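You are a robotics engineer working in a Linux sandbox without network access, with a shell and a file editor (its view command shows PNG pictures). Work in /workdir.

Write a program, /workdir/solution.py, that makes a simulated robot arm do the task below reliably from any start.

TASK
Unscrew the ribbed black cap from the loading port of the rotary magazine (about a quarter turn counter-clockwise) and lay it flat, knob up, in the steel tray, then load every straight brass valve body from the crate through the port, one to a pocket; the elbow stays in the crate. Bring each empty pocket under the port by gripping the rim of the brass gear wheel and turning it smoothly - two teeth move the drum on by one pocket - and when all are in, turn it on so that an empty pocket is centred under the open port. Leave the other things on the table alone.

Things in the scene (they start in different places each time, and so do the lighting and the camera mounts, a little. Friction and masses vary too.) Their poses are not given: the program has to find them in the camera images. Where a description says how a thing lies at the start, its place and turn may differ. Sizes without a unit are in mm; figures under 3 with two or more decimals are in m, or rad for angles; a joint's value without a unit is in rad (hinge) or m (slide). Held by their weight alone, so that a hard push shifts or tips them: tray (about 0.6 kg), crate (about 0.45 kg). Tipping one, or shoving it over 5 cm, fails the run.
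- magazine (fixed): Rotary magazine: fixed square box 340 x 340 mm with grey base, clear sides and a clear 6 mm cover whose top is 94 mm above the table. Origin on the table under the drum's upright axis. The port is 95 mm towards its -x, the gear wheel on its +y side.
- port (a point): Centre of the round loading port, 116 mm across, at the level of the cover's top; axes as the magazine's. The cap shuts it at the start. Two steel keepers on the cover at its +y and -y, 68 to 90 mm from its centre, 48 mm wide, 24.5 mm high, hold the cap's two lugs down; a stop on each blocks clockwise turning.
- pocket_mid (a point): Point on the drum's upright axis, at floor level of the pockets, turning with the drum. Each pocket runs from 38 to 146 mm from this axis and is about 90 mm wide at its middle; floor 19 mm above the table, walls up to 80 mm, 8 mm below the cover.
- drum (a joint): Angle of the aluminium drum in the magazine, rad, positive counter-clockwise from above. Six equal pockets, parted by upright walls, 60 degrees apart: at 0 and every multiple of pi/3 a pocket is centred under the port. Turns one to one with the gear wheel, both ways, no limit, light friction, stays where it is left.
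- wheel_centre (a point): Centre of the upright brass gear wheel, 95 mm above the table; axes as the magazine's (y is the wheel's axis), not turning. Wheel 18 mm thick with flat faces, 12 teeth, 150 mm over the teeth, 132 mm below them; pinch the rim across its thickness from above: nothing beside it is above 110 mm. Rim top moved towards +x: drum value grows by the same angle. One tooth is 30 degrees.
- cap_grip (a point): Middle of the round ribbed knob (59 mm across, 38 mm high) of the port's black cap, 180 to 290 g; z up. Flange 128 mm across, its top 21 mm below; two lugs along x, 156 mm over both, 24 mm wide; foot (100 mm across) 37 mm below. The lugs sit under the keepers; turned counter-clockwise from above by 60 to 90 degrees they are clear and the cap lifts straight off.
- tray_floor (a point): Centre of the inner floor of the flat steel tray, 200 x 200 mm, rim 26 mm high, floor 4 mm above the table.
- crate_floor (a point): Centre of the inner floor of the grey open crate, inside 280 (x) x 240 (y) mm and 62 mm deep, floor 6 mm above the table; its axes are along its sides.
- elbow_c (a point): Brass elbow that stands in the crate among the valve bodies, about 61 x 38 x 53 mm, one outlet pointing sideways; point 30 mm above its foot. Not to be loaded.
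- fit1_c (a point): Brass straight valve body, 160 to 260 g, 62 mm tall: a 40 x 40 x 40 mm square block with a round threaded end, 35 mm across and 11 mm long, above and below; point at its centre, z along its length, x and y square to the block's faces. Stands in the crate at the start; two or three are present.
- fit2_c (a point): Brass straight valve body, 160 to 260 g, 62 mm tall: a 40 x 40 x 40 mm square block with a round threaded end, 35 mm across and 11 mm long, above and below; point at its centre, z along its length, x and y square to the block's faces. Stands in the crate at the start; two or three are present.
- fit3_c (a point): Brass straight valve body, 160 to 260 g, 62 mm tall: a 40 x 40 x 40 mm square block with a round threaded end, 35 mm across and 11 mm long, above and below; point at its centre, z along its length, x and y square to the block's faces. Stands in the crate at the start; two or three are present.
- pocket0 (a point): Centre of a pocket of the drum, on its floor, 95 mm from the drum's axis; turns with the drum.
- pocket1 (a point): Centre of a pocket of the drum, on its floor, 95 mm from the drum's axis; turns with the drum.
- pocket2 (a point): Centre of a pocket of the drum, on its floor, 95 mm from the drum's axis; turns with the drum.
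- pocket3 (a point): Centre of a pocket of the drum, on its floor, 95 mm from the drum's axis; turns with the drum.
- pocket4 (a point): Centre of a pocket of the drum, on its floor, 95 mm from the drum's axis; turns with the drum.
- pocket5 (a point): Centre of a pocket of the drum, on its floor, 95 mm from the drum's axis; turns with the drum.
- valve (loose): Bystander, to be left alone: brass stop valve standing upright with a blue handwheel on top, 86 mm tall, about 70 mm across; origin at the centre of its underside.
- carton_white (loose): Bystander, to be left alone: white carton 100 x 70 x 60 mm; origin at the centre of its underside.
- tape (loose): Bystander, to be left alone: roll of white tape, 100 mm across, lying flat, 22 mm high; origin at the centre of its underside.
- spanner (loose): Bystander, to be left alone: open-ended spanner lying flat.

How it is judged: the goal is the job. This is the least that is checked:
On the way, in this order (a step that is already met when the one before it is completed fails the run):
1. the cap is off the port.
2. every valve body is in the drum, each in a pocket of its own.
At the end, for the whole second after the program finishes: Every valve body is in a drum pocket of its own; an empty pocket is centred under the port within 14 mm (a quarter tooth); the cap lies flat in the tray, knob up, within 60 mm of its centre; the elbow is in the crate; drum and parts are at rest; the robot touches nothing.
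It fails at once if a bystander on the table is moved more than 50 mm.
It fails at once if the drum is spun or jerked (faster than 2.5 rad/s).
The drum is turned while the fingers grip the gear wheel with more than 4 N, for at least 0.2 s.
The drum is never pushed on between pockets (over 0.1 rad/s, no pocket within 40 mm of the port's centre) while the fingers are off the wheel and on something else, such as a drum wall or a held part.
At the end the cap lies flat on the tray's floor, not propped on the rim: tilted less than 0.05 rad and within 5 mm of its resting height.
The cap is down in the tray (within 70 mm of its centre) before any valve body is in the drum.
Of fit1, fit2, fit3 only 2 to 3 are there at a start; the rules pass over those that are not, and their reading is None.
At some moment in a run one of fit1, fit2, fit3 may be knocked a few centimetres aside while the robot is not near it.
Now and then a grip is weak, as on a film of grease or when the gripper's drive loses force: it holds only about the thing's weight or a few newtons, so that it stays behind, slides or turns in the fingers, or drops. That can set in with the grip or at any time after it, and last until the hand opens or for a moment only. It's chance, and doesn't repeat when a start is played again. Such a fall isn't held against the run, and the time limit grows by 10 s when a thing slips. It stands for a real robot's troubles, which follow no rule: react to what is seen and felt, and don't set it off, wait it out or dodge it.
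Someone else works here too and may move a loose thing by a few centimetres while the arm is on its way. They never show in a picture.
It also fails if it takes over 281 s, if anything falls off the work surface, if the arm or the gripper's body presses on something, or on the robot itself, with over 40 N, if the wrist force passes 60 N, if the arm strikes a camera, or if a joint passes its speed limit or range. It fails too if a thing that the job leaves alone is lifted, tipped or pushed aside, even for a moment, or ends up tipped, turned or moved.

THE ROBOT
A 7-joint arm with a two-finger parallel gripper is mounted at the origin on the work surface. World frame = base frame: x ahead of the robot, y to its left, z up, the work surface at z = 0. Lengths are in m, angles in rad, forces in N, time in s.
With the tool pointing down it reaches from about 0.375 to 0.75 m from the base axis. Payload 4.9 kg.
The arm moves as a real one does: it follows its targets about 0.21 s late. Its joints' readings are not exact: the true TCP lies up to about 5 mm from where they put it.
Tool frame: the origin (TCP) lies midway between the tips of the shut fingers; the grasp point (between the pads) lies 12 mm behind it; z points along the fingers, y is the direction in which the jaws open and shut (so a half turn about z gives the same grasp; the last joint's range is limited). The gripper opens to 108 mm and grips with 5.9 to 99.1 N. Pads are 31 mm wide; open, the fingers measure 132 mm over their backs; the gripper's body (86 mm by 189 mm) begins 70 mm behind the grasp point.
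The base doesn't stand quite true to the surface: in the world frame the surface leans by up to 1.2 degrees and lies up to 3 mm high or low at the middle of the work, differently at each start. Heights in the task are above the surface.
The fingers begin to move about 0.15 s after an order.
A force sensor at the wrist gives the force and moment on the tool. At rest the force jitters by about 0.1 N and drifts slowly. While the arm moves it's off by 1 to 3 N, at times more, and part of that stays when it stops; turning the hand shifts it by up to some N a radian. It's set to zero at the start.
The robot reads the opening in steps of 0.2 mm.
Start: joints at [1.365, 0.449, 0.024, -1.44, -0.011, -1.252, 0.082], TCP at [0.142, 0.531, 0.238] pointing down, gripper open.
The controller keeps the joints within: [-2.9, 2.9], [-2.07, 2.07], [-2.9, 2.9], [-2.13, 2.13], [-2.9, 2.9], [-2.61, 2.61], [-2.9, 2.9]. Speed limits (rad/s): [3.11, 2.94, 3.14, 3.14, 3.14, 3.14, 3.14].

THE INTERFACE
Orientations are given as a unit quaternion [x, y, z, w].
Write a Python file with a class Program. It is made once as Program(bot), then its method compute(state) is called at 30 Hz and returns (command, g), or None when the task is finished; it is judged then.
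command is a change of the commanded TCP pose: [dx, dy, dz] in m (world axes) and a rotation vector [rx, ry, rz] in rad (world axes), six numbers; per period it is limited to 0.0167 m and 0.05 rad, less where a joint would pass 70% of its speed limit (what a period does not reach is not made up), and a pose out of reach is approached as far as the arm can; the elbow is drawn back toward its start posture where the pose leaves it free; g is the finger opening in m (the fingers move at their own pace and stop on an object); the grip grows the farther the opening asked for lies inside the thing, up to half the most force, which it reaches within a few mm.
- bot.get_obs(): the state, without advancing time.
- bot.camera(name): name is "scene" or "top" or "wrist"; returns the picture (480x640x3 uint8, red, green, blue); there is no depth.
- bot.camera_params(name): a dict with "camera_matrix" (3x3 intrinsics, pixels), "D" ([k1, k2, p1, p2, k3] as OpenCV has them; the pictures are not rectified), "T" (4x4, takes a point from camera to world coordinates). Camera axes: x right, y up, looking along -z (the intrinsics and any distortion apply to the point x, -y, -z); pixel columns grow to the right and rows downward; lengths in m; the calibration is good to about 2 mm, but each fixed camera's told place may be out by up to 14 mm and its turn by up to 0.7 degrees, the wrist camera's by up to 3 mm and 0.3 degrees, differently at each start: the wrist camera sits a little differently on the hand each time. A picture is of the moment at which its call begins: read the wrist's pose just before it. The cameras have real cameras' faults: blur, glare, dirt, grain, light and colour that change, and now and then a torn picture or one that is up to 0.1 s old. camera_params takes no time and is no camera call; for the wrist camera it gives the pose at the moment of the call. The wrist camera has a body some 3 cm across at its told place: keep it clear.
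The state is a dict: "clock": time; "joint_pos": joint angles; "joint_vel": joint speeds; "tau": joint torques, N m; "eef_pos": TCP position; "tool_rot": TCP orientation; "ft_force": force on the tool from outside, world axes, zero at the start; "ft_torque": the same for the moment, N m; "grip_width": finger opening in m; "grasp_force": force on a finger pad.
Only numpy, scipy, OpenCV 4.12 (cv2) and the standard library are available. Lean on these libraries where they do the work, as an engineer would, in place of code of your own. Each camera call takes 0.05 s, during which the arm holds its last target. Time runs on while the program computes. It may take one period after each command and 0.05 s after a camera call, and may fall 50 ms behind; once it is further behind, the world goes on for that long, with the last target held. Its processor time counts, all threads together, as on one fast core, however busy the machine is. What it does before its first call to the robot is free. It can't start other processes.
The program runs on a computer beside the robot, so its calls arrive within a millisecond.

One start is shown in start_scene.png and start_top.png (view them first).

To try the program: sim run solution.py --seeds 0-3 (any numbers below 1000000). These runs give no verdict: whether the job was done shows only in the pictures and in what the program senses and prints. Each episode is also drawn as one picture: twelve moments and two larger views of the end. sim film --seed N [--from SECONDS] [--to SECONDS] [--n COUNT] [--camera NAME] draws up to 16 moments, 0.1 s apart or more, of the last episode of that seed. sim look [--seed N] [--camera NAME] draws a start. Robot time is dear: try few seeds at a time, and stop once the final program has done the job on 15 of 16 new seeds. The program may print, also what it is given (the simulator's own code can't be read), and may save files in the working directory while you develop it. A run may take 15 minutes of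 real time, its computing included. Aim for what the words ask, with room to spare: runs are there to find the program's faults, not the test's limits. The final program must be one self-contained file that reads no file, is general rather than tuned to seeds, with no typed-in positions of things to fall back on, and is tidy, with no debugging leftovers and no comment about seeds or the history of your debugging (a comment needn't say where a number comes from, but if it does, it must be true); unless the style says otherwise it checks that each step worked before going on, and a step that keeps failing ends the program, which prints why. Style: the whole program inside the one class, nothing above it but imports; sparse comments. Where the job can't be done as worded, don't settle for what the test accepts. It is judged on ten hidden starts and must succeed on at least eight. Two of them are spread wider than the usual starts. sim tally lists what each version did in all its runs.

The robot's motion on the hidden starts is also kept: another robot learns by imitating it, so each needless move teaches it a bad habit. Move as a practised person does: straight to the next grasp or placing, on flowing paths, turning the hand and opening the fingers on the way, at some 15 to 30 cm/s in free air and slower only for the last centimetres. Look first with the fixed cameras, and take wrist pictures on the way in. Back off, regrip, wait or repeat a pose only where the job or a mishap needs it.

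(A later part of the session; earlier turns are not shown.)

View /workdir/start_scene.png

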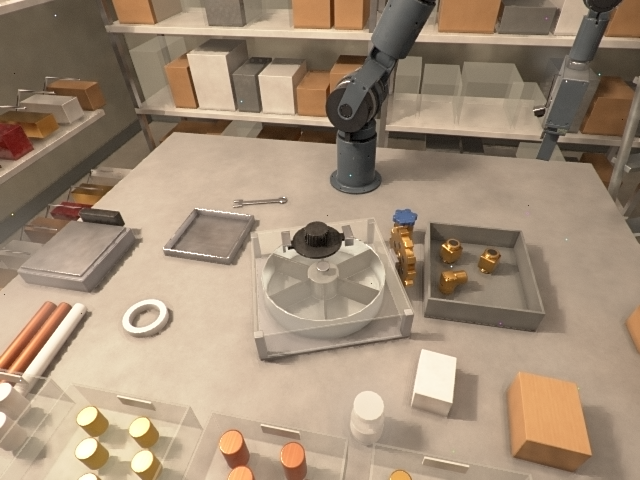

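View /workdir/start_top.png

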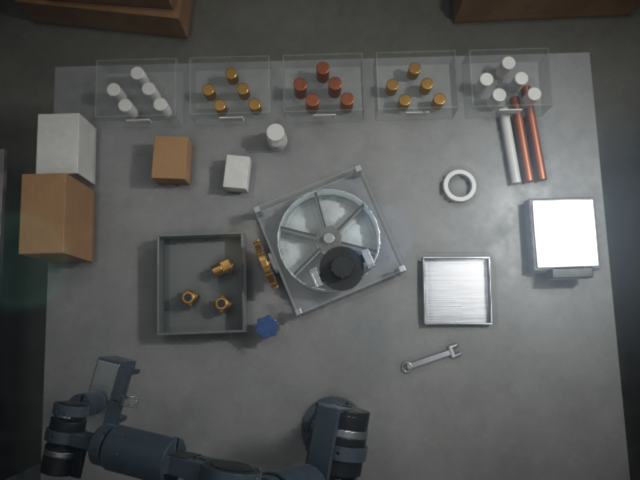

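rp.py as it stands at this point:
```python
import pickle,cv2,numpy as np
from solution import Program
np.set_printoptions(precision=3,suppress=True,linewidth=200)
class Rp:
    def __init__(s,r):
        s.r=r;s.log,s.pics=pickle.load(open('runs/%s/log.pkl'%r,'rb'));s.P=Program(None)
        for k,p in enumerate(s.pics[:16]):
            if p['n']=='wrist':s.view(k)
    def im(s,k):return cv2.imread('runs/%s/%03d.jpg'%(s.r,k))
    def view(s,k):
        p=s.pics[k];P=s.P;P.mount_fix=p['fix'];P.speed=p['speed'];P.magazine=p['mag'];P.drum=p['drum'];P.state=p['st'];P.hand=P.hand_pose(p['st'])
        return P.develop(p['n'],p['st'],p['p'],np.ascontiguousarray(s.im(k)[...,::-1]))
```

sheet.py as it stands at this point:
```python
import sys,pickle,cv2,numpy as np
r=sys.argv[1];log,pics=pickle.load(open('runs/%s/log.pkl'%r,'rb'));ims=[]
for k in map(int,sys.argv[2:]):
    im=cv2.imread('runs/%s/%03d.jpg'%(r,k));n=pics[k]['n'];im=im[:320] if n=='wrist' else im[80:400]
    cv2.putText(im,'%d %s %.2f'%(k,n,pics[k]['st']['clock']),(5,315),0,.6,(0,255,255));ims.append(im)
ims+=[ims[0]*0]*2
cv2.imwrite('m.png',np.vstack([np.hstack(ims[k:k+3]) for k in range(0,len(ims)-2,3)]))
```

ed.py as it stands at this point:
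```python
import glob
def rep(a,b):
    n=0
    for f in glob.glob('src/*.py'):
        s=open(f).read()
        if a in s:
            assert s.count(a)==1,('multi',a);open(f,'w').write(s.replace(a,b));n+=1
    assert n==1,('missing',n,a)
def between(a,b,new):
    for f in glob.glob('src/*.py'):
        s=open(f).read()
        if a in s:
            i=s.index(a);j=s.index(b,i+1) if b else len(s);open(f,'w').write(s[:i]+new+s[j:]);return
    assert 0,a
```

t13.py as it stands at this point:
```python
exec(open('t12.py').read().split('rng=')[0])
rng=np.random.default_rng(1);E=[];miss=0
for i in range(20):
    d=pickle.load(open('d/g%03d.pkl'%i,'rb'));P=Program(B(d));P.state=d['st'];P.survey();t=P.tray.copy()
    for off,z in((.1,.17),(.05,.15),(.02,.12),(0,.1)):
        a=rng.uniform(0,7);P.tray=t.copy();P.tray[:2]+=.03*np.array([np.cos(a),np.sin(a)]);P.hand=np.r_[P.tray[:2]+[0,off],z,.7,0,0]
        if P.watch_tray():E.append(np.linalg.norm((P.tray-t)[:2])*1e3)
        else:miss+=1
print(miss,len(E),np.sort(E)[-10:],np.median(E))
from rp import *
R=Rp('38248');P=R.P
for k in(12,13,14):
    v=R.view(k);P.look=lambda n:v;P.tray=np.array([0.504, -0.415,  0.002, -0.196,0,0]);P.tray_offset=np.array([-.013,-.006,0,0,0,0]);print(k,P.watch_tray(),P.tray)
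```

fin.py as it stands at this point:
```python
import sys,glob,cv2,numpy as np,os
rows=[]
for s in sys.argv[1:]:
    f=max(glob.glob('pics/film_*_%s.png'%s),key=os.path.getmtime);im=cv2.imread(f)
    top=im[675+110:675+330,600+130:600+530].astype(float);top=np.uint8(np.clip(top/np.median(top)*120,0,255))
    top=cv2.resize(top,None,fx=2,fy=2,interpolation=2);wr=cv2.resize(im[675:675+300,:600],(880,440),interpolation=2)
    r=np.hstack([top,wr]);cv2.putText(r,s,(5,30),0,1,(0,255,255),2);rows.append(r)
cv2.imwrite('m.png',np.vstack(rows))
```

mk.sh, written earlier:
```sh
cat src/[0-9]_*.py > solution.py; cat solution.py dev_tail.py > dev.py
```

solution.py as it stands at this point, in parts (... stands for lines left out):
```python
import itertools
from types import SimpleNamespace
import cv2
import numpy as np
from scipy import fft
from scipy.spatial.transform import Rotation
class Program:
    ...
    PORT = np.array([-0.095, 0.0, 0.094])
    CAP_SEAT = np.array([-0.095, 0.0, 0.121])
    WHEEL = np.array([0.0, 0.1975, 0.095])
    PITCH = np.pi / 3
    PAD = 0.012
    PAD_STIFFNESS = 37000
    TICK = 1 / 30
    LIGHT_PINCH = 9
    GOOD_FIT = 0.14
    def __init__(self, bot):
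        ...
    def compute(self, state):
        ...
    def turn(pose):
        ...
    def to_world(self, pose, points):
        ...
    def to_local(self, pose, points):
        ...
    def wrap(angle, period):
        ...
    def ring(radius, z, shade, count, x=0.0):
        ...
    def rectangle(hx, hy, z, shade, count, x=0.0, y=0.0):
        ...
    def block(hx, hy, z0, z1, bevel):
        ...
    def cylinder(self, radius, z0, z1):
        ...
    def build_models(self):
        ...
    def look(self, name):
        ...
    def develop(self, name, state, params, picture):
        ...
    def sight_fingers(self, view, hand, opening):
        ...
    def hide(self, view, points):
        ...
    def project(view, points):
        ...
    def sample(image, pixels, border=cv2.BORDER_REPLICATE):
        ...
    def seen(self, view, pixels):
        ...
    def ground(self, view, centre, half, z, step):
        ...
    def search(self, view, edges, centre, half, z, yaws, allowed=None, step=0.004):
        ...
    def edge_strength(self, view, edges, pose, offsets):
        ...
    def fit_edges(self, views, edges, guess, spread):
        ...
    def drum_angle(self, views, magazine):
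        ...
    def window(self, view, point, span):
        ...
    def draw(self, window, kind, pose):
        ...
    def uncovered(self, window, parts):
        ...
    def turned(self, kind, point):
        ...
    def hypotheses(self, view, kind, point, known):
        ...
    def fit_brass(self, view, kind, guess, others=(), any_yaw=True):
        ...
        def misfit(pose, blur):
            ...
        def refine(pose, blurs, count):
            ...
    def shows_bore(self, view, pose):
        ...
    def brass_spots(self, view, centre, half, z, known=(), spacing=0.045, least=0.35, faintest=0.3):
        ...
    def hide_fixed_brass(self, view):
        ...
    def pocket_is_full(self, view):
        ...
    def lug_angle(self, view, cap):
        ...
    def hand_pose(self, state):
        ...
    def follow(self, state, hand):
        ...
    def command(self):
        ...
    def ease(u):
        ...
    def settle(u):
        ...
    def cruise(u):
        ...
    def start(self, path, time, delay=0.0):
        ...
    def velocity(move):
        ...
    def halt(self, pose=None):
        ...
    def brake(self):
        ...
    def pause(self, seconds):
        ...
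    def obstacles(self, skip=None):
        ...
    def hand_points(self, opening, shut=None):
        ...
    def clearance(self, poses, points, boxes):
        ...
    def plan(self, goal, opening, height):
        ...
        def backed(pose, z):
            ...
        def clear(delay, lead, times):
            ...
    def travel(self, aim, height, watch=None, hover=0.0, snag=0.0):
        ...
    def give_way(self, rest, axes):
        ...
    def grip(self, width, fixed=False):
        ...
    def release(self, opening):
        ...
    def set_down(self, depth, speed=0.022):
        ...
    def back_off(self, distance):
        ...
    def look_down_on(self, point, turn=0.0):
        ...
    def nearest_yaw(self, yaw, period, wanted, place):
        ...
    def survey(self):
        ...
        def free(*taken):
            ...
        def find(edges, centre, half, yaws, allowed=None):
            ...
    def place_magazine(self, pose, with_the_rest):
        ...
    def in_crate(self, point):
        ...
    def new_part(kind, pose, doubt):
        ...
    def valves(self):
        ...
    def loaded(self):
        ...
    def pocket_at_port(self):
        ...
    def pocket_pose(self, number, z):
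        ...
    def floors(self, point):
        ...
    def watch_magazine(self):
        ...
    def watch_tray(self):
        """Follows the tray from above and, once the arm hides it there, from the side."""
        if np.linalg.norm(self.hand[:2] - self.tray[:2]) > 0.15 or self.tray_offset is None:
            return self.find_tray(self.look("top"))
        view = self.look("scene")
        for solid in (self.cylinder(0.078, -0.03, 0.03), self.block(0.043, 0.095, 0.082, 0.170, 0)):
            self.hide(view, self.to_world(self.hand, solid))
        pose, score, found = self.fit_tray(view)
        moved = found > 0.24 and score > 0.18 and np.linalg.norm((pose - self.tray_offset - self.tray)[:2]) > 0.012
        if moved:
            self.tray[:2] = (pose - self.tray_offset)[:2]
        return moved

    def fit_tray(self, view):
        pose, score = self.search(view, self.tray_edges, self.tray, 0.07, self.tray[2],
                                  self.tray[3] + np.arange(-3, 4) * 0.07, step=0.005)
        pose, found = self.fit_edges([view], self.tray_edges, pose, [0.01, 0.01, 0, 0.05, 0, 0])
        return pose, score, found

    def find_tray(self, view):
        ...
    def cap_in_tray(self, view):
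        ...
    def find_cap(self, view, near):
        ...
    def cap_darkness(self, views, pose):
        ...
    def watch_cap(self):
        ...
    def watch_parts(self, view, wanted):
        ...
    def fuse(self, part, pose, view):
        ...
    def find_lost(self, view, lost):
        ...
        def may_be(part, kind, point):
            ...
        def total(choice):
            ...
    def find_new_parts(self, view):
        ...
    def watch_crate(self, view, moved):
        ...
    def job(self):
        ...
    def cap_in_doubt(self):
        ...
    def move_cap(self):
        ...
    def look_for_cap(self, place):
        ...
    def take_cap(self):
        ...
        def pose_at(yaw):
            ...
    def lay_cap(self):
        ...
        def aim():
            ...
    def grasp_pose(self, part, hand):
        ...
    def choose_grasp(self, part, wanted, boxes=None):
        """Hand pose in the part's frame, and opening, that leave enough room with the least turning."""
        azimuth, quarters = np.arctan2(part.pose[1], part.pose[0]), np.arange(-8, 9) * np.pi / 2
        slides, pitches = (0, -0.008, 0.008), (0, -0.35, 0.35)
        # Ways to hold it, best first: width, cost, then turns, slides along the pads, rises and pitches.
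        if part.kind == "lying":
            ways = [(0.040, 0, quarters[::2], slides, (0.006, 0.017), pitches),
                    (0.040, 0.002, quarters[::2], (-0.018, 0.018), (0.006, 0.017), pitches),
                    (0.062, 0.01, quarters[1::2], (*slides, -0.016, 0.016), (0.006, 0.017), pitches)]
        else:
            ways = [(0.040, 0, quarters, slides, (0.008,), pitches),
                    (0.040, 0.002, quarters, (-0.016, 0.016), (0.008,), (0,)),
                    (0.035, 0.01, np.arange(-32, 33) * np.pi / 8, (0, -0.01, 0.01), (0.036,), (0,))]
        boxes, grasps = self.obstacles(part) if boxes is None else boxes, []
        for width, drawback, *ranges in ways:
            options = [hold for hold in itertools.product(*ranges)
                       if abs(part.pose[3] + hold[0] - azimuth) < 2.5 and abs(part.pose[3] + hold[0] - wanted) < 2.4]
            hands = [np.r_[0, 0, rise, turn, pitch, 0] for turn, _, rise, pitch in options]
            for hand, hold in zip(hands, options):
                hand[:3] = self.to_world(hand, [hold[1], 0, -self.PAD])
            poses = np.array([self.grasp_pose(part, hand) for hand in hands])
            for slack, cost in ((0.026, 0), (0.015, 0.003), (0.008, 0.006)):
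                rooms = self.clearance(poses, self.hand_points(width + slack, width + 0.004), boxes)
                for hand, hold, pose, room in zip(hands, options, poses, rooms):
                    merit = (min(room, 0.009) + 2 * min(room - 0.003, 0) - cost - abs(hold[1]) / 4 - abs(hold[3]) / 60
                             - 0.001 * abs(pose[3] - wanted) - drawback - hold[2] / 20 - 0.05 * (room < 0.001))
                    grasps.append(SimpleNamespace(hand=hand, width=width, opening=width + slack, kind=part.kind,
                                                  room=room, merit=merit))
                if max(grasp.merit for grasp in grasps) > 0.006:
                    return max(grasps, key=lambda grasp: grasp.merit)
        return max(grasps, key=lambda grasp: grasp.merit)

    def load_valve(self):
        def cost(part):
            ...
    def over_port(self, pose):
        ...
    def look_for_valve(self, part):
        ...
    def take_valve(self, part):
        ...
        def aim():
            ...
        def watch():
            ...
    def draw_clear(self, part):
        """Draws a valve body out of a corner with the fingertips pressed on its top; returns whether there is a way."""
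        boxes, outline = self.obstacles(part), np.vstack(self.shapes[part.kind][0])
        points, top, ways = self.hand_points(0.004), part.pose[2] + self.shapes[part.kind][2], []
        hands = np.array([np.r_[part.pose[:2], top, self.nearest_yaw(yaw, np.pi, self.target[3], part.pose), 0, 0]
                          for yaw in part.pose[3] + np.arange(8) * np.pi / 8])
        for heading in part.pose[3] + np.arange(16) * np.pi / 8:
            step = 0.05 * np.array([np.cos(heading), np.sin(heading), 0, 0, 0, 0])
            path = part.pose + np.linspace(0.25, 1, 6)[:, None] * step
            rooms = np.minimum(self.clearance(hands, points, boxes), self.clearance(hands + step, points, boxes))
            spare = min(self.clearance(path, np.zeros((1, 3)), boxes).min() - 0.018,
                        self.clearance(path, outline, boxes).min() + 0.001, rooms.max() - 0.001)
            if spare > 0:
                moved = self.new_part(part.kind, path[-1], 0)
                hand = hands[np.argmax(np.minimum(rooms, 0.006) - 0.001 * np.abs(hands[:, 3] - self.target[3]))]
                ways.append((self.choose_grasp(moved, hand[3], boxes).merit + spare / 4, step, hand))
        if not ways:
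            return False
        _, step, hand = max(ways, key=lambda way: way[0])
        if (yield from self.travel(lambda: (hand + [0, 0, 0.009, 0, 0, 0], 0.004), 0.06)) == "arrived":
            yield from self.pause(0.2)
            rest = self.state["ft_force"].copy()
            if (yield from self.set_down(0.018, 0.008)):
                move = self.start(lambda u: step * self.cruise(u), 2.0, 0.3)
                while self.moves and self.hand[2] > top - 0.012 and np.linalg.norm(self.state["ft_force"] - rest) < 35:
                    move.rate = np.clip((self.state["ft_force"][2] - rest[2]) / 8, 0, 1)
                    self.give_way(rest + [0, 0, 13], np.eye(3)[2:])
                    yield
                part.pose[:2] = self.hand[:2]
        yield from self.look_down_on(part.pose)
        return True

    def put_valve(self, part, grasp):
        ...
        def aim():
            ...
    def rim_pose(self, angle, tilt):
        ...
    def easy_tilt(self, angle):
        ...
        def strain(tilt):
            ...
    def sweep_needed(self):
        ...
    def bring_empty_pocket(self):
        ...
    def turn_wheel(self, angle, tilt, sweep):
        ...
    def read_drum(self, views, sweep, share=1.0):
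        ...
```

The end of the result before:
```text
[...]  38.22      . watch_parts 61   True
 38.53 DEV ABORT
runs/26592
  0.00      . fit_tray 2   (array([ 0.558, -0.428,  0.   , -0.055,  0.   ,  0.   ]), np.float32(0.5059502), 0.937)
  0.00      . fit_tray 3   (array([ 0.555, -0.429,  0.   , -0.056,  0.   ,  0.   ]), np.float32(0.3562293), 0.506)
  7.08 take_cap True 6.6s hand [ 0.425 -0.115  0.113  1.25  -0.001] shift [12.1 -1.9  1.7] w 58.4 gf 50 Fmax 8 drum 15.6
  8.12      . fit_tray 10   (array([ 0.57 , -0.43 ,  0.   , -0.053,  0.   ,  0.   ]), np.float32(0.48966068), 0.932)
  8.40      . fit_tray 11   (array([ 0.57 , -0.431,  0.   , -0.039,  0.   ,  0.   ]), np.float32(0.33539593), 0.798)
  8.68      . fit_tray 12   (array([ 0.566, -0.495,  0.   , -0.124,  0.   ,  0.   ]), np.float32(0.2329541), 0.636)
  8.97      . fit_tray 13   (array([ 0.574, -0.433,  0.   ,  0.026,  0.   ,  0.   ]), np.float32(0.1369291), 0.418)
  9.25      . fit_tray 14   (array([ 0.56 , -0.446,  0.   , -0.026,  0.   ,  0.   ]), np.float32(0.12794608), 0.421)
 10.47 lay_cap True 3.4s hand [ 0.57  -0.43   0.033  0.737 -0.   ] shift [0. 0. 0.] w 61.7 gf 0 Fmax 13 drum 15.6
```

```bash
cd /workdir && cat > t20.py <<'E'
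exec(open('t12.py').read().split('rng=')[0])
import glob
np.set_printoptions(precision=2)
def ev(P,v,hand,tray,off):
    for solid in (P.cylinder(0.078, -0.03, 0.03), P.block(0.043, 0.095, 0.082, 0.170, 0)):P.hide(v,P.to_world(hand,solid))
    P.tray=tray;pose,score,found=P.fit_tray(v);e=tray+off
    _,stay=P.search(v,P.tray_edges,e,.006,tray[2],[e[3]],step=.005)
    return (pose-e)[:2]*1e3,score,stay,found
rng=np.random.default_rng(1);U=[];M=[]
for f in sorted(glob.glob('d/g*.pkl')):
    d=pickle.load(open(f,'rb'));P=Program(B(d));P.state=d['st'];P.survey();t=P.tray.copy()
    if P.tray_offset is None:continue
    for off,z in((.1,.17),(.05,.15),(.02,.12),(0,.1)):
        for mv in(0,.025):
            a=rng.uniform(0,7);s=mv*np.array([np.cos(a),np.sin(a)]);tr=t.copy();tr[:2]-=s
            dv,sc,st,fo=ev(P,P.look('scene'),np.r_[tr[:2]+[0,off],z,.7,0,0],tr,P.tray_offset)
            (M if mv else U).append([np.linalg.norm(dv),np.linalg.norm(dv-s*1e3),sc,sc/max(st,.01),fo])
U,M=np.array(U),np.array(M);print('unmoved but far',U[U[:,0]>12]);print('moved, wrong',M[M[:,1]>12]);print('ratio of true moves',np.percentile(M[M[:,1]<12,3],[5,10,25,50]))
from rp import *
import os
for r,tr,off,ks in(('08300',[.397,-.435,.002,.319],[.008,.002,0,-.02],(12,13,14)),('26592',[.57,-.43,0,-.053],[-.003,-.001,0,0],(12,13,14))):
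    R=Rp(r)
    for k in ks:
        v=R.view(k)
        if v.name=='scene':print(r,k,ev(R.P,v,R.P.hand,np.r_[tr,0,0],np.r_[off,0,0]))
E
python3 t20.py; python3 sheet.py 26592 12 13 14
```

View /workdir/m.png

```text
unmoved but far [[12.2  12.2   0.24  0.93  0.44]
 [12.5  12.5   0.24  0.96  0.48]
 [13.06 13.06  0.25  1.    0.5 ]
 [16.03 16.03  0.23  1.12  0.55]
 [18.48 18.48  0.22  1.2   0.54]
 [18.75 18.75  0.2   1.33  0.51]
 [18.9  18.9   0.2   1.34  0.49]
 [13.91 13.91  0.45  1.23  0.47]
 [14.55 14.55  0.29  1.32  0.45]
 [17.33 17.33  0.29  1.42  0.47]]
moved, wrong [[22.84 14.35  0.24  1.23  0.4 ]
 [19.14 13.81  0.25  1.28  0.46]
 [31.13 13.08  0.28  1.59  0.46]
 [19.58 12.74  0.26  1.41  0.52]
 [20.78 18.23  0.24  1.43  0.52]
 [15.39 18.36  0.24  1.38  0.53]
 [43.   18.01  0.18  1.35  0.5 ]
 [42.38 17.47  0.16  1.35  0.49]
 [38.61 13.8   0.41  1.44  0.47]
 [42.41 17.46  0.46  1.62  0.5 ]
 [13.68 12.54  0.3   1.14  0.47]
 [32.76 17.42  0.26  1.72  0.48]
 [15.23 18.32  0.29  1.19  0.52]
 [32.13 19.07  0.33  1.85  0.51]]
ratio of true moves [1.18 1.25 1.42 1.69]
08300 12 (array([-0.784, -1.477]), np.float32(0.51194435), np.float32(0.41532016), 0.6407981780981642)
08300 13 (array([-0.883, -1.538]), np.float32(0.4406285), np.float32(0.33651203), 0.5872762320664466)
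08300 14 (array([-1.866, -3.687]), np.float32(0.37247214), np.float32(0.28878927), 0.5458369243912697)
26592 13 (array([ 6.953, -2.855]), np.float32(0.13752382), np.float32(0.15372285), 0.42152869841386503)
26592 14 (array([ -6.968, -14.787]), np.float32(0.1303992), np.float32(0.1066024), 0.4156002047813311)
```

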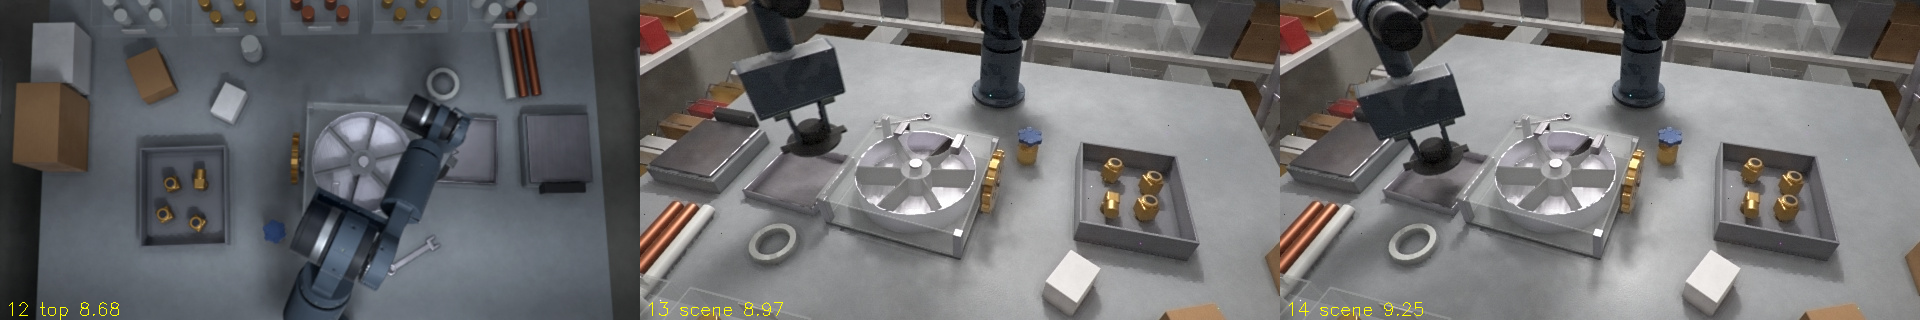

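```bash
cd /workdir && python3 - <<'E'
from ed import *
between('''        moved = found > 0.24''','''    def fit_tray''','''        move = (pose - self.tray_offset - self.tray)[:2]
        moved = found > 0.24 and score > 0.18 and 0.012 < np.linalg.norm(move) < 0.05
        if moved:
            # The half-hidden rim is easily misread, so the first centimetre of a move is not believed.
            self.tray[:2] += move * (1 - 0.01 / np.linalg.norm(move))
        return moved

''')
rep('''                    (0.040, 0.002, quarters, (-0.016, 0.016), (0.008,), (0,)),
                    (0.035, 0.01, np.arange(-32, 33) * np.pi / 8, (0, -0.01, 0.01), (0.036,), (0,))]
''','''                    (0.040, 0.002, quarters, (-0.016, 0.016), (0.008,), (0,))]
''')
rep('''self.set_down(0.018, 0.008)''','''self.set_down(0.022, 0.008)''')
rep('''top - 0.012 and''','''top - 0.016 and''')
E
sh mk.sh; python3 -m pyflakes solution.py; awk 'length>120' solution.py; cat > t13.py <<'E'
exec(open('t12.py').read().split('rng=')[0])
import glob
rng=np.random.default_rng(1);E={0:[],.03:[]}
for f in sorted(glob.glob('d/g*.pkl')):
    d=pickle.load(open(f,'rb'));P=Program(B(d));P.state=d['st'];P.survey();t=P.tray.copy()
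    for mv in E:
        a=rng.uniform(0,7);P.tray=t.copy();P.tray[:2]+=mv*np.array([np.cos(a),np.sin(a)])
        for off,z in((.1,.17),(.05,.15),(.01,.11)):P.hand=np.r_[P.tray[:2]+[0,off],z,.7,0,0];P.watch_tray()
        E[mv].append(np.linalg.norm((P.tray-t)[:2])*1e3)
for k in E:print(k,np.median(E[k]),np.sort(E[k])[-5:])
E
python3 t13.py; python3 t7.py | grep -E "^(lying|standing) 0"; cp final.txt final_prev2.txt; md5sum solution.py; sim run solution.py --seeds 600-603 2>&1 | grep -v drawn | sed 's/(forces.*limit)//' | cut -c1-220 | tee final.txt; python3 fin.py 600 601 602 603
```

View /workdir/m.png

```text
0 0.0 [0.1 2.3 3.6 5.3 8.4]
0.03 9.353357243823064 [11.5 11.6 12.  16.1 20.4]
lying 0.06333333333333334 0.014043092727661133
standing 0.06666666666666667 0.008034944534301758
f737dcc92392d5fb0aee82decf0b555a  solution.py
seed 600: ran (51.09 s, 0.16 s of it while the program computed)
  peaks : {'wrist_N': 22.63, 'joint_speed': 0.56}; upsets: ['fit3 knocked at 14.7 s']
  printed:
    A valve body is not where it should be: looking for it.
    A valve body is not where it should be: looking for it.
    Done: 2 valve bodies loaded.
seed 601: ran (60.01 s, 0.17 s of it while the program computed)
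  peaks : {'wrist_N': 24.37, 'joint_speed': 0.57}; upsets: ['fit2 knocked at 42.1 s']
  printed:
    Done: 3 valve bodies loaded.
seed 602: ran (60.05 s, 0.17 s of it while the program computed)
  peaks : {'wrist_N': 24.63, 'joint_speed': 0.6}
  printed:
    Done: 3 valve bodies loaded.
seed 603: ran (48.84 s, 0.16 s of it while the program computed)
  peaks : {'wrist_N': 23.98, 'joint_speed': 0.62}
  printed:
    A valve body is not where it should be: looking for it.
    Done: 2 valve bodies loaded.
4 run
```

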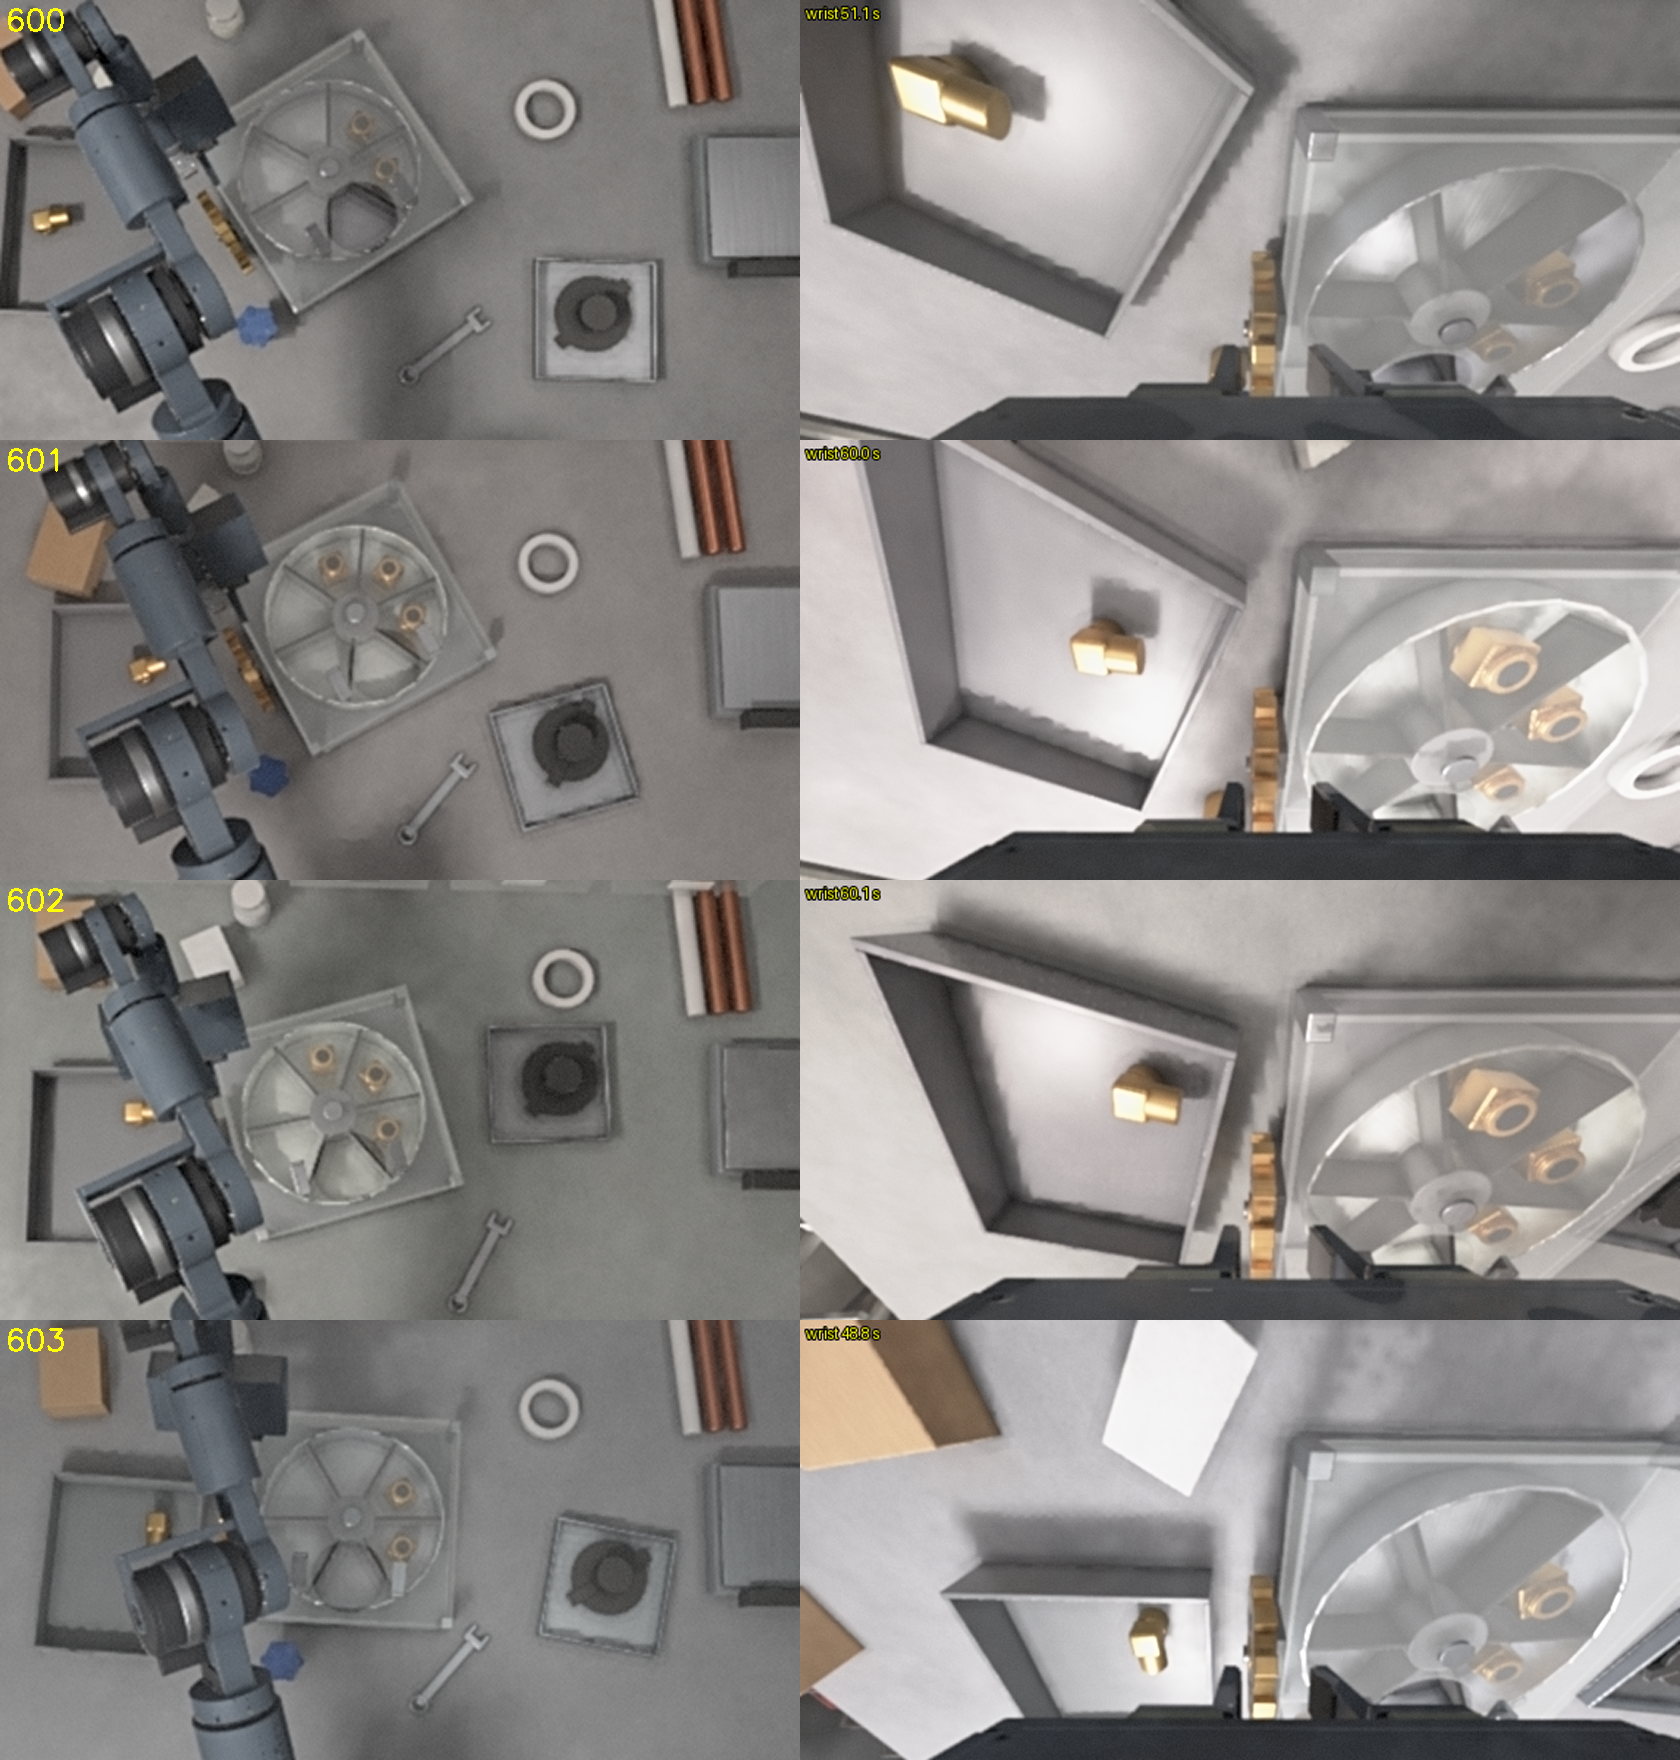

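```bash
cd /workdir && for s in 600 603; do sim film --seed $s --from 17 --to 24.5 --n 16 --camera wrist; sim film --seed $s --from 30 --to 39 --n 16 --camera wrist; done | awk '{print $2}' > l.txt; python3 -c "
import cv2,numpy as np
f=open('l.txt').read().split();im=[cv2.imread(x) for x in f]
im=[np.vstack([i[k*225:k*225+145] for k in range(4)]) for i in im]
cv2.imwrite('m.png',np.vstack(im[:2]));cv2.imwrite('m1.png',np.vstack(im[2:]))"
```

View /workdir/m.png

View /workdir/m1.png

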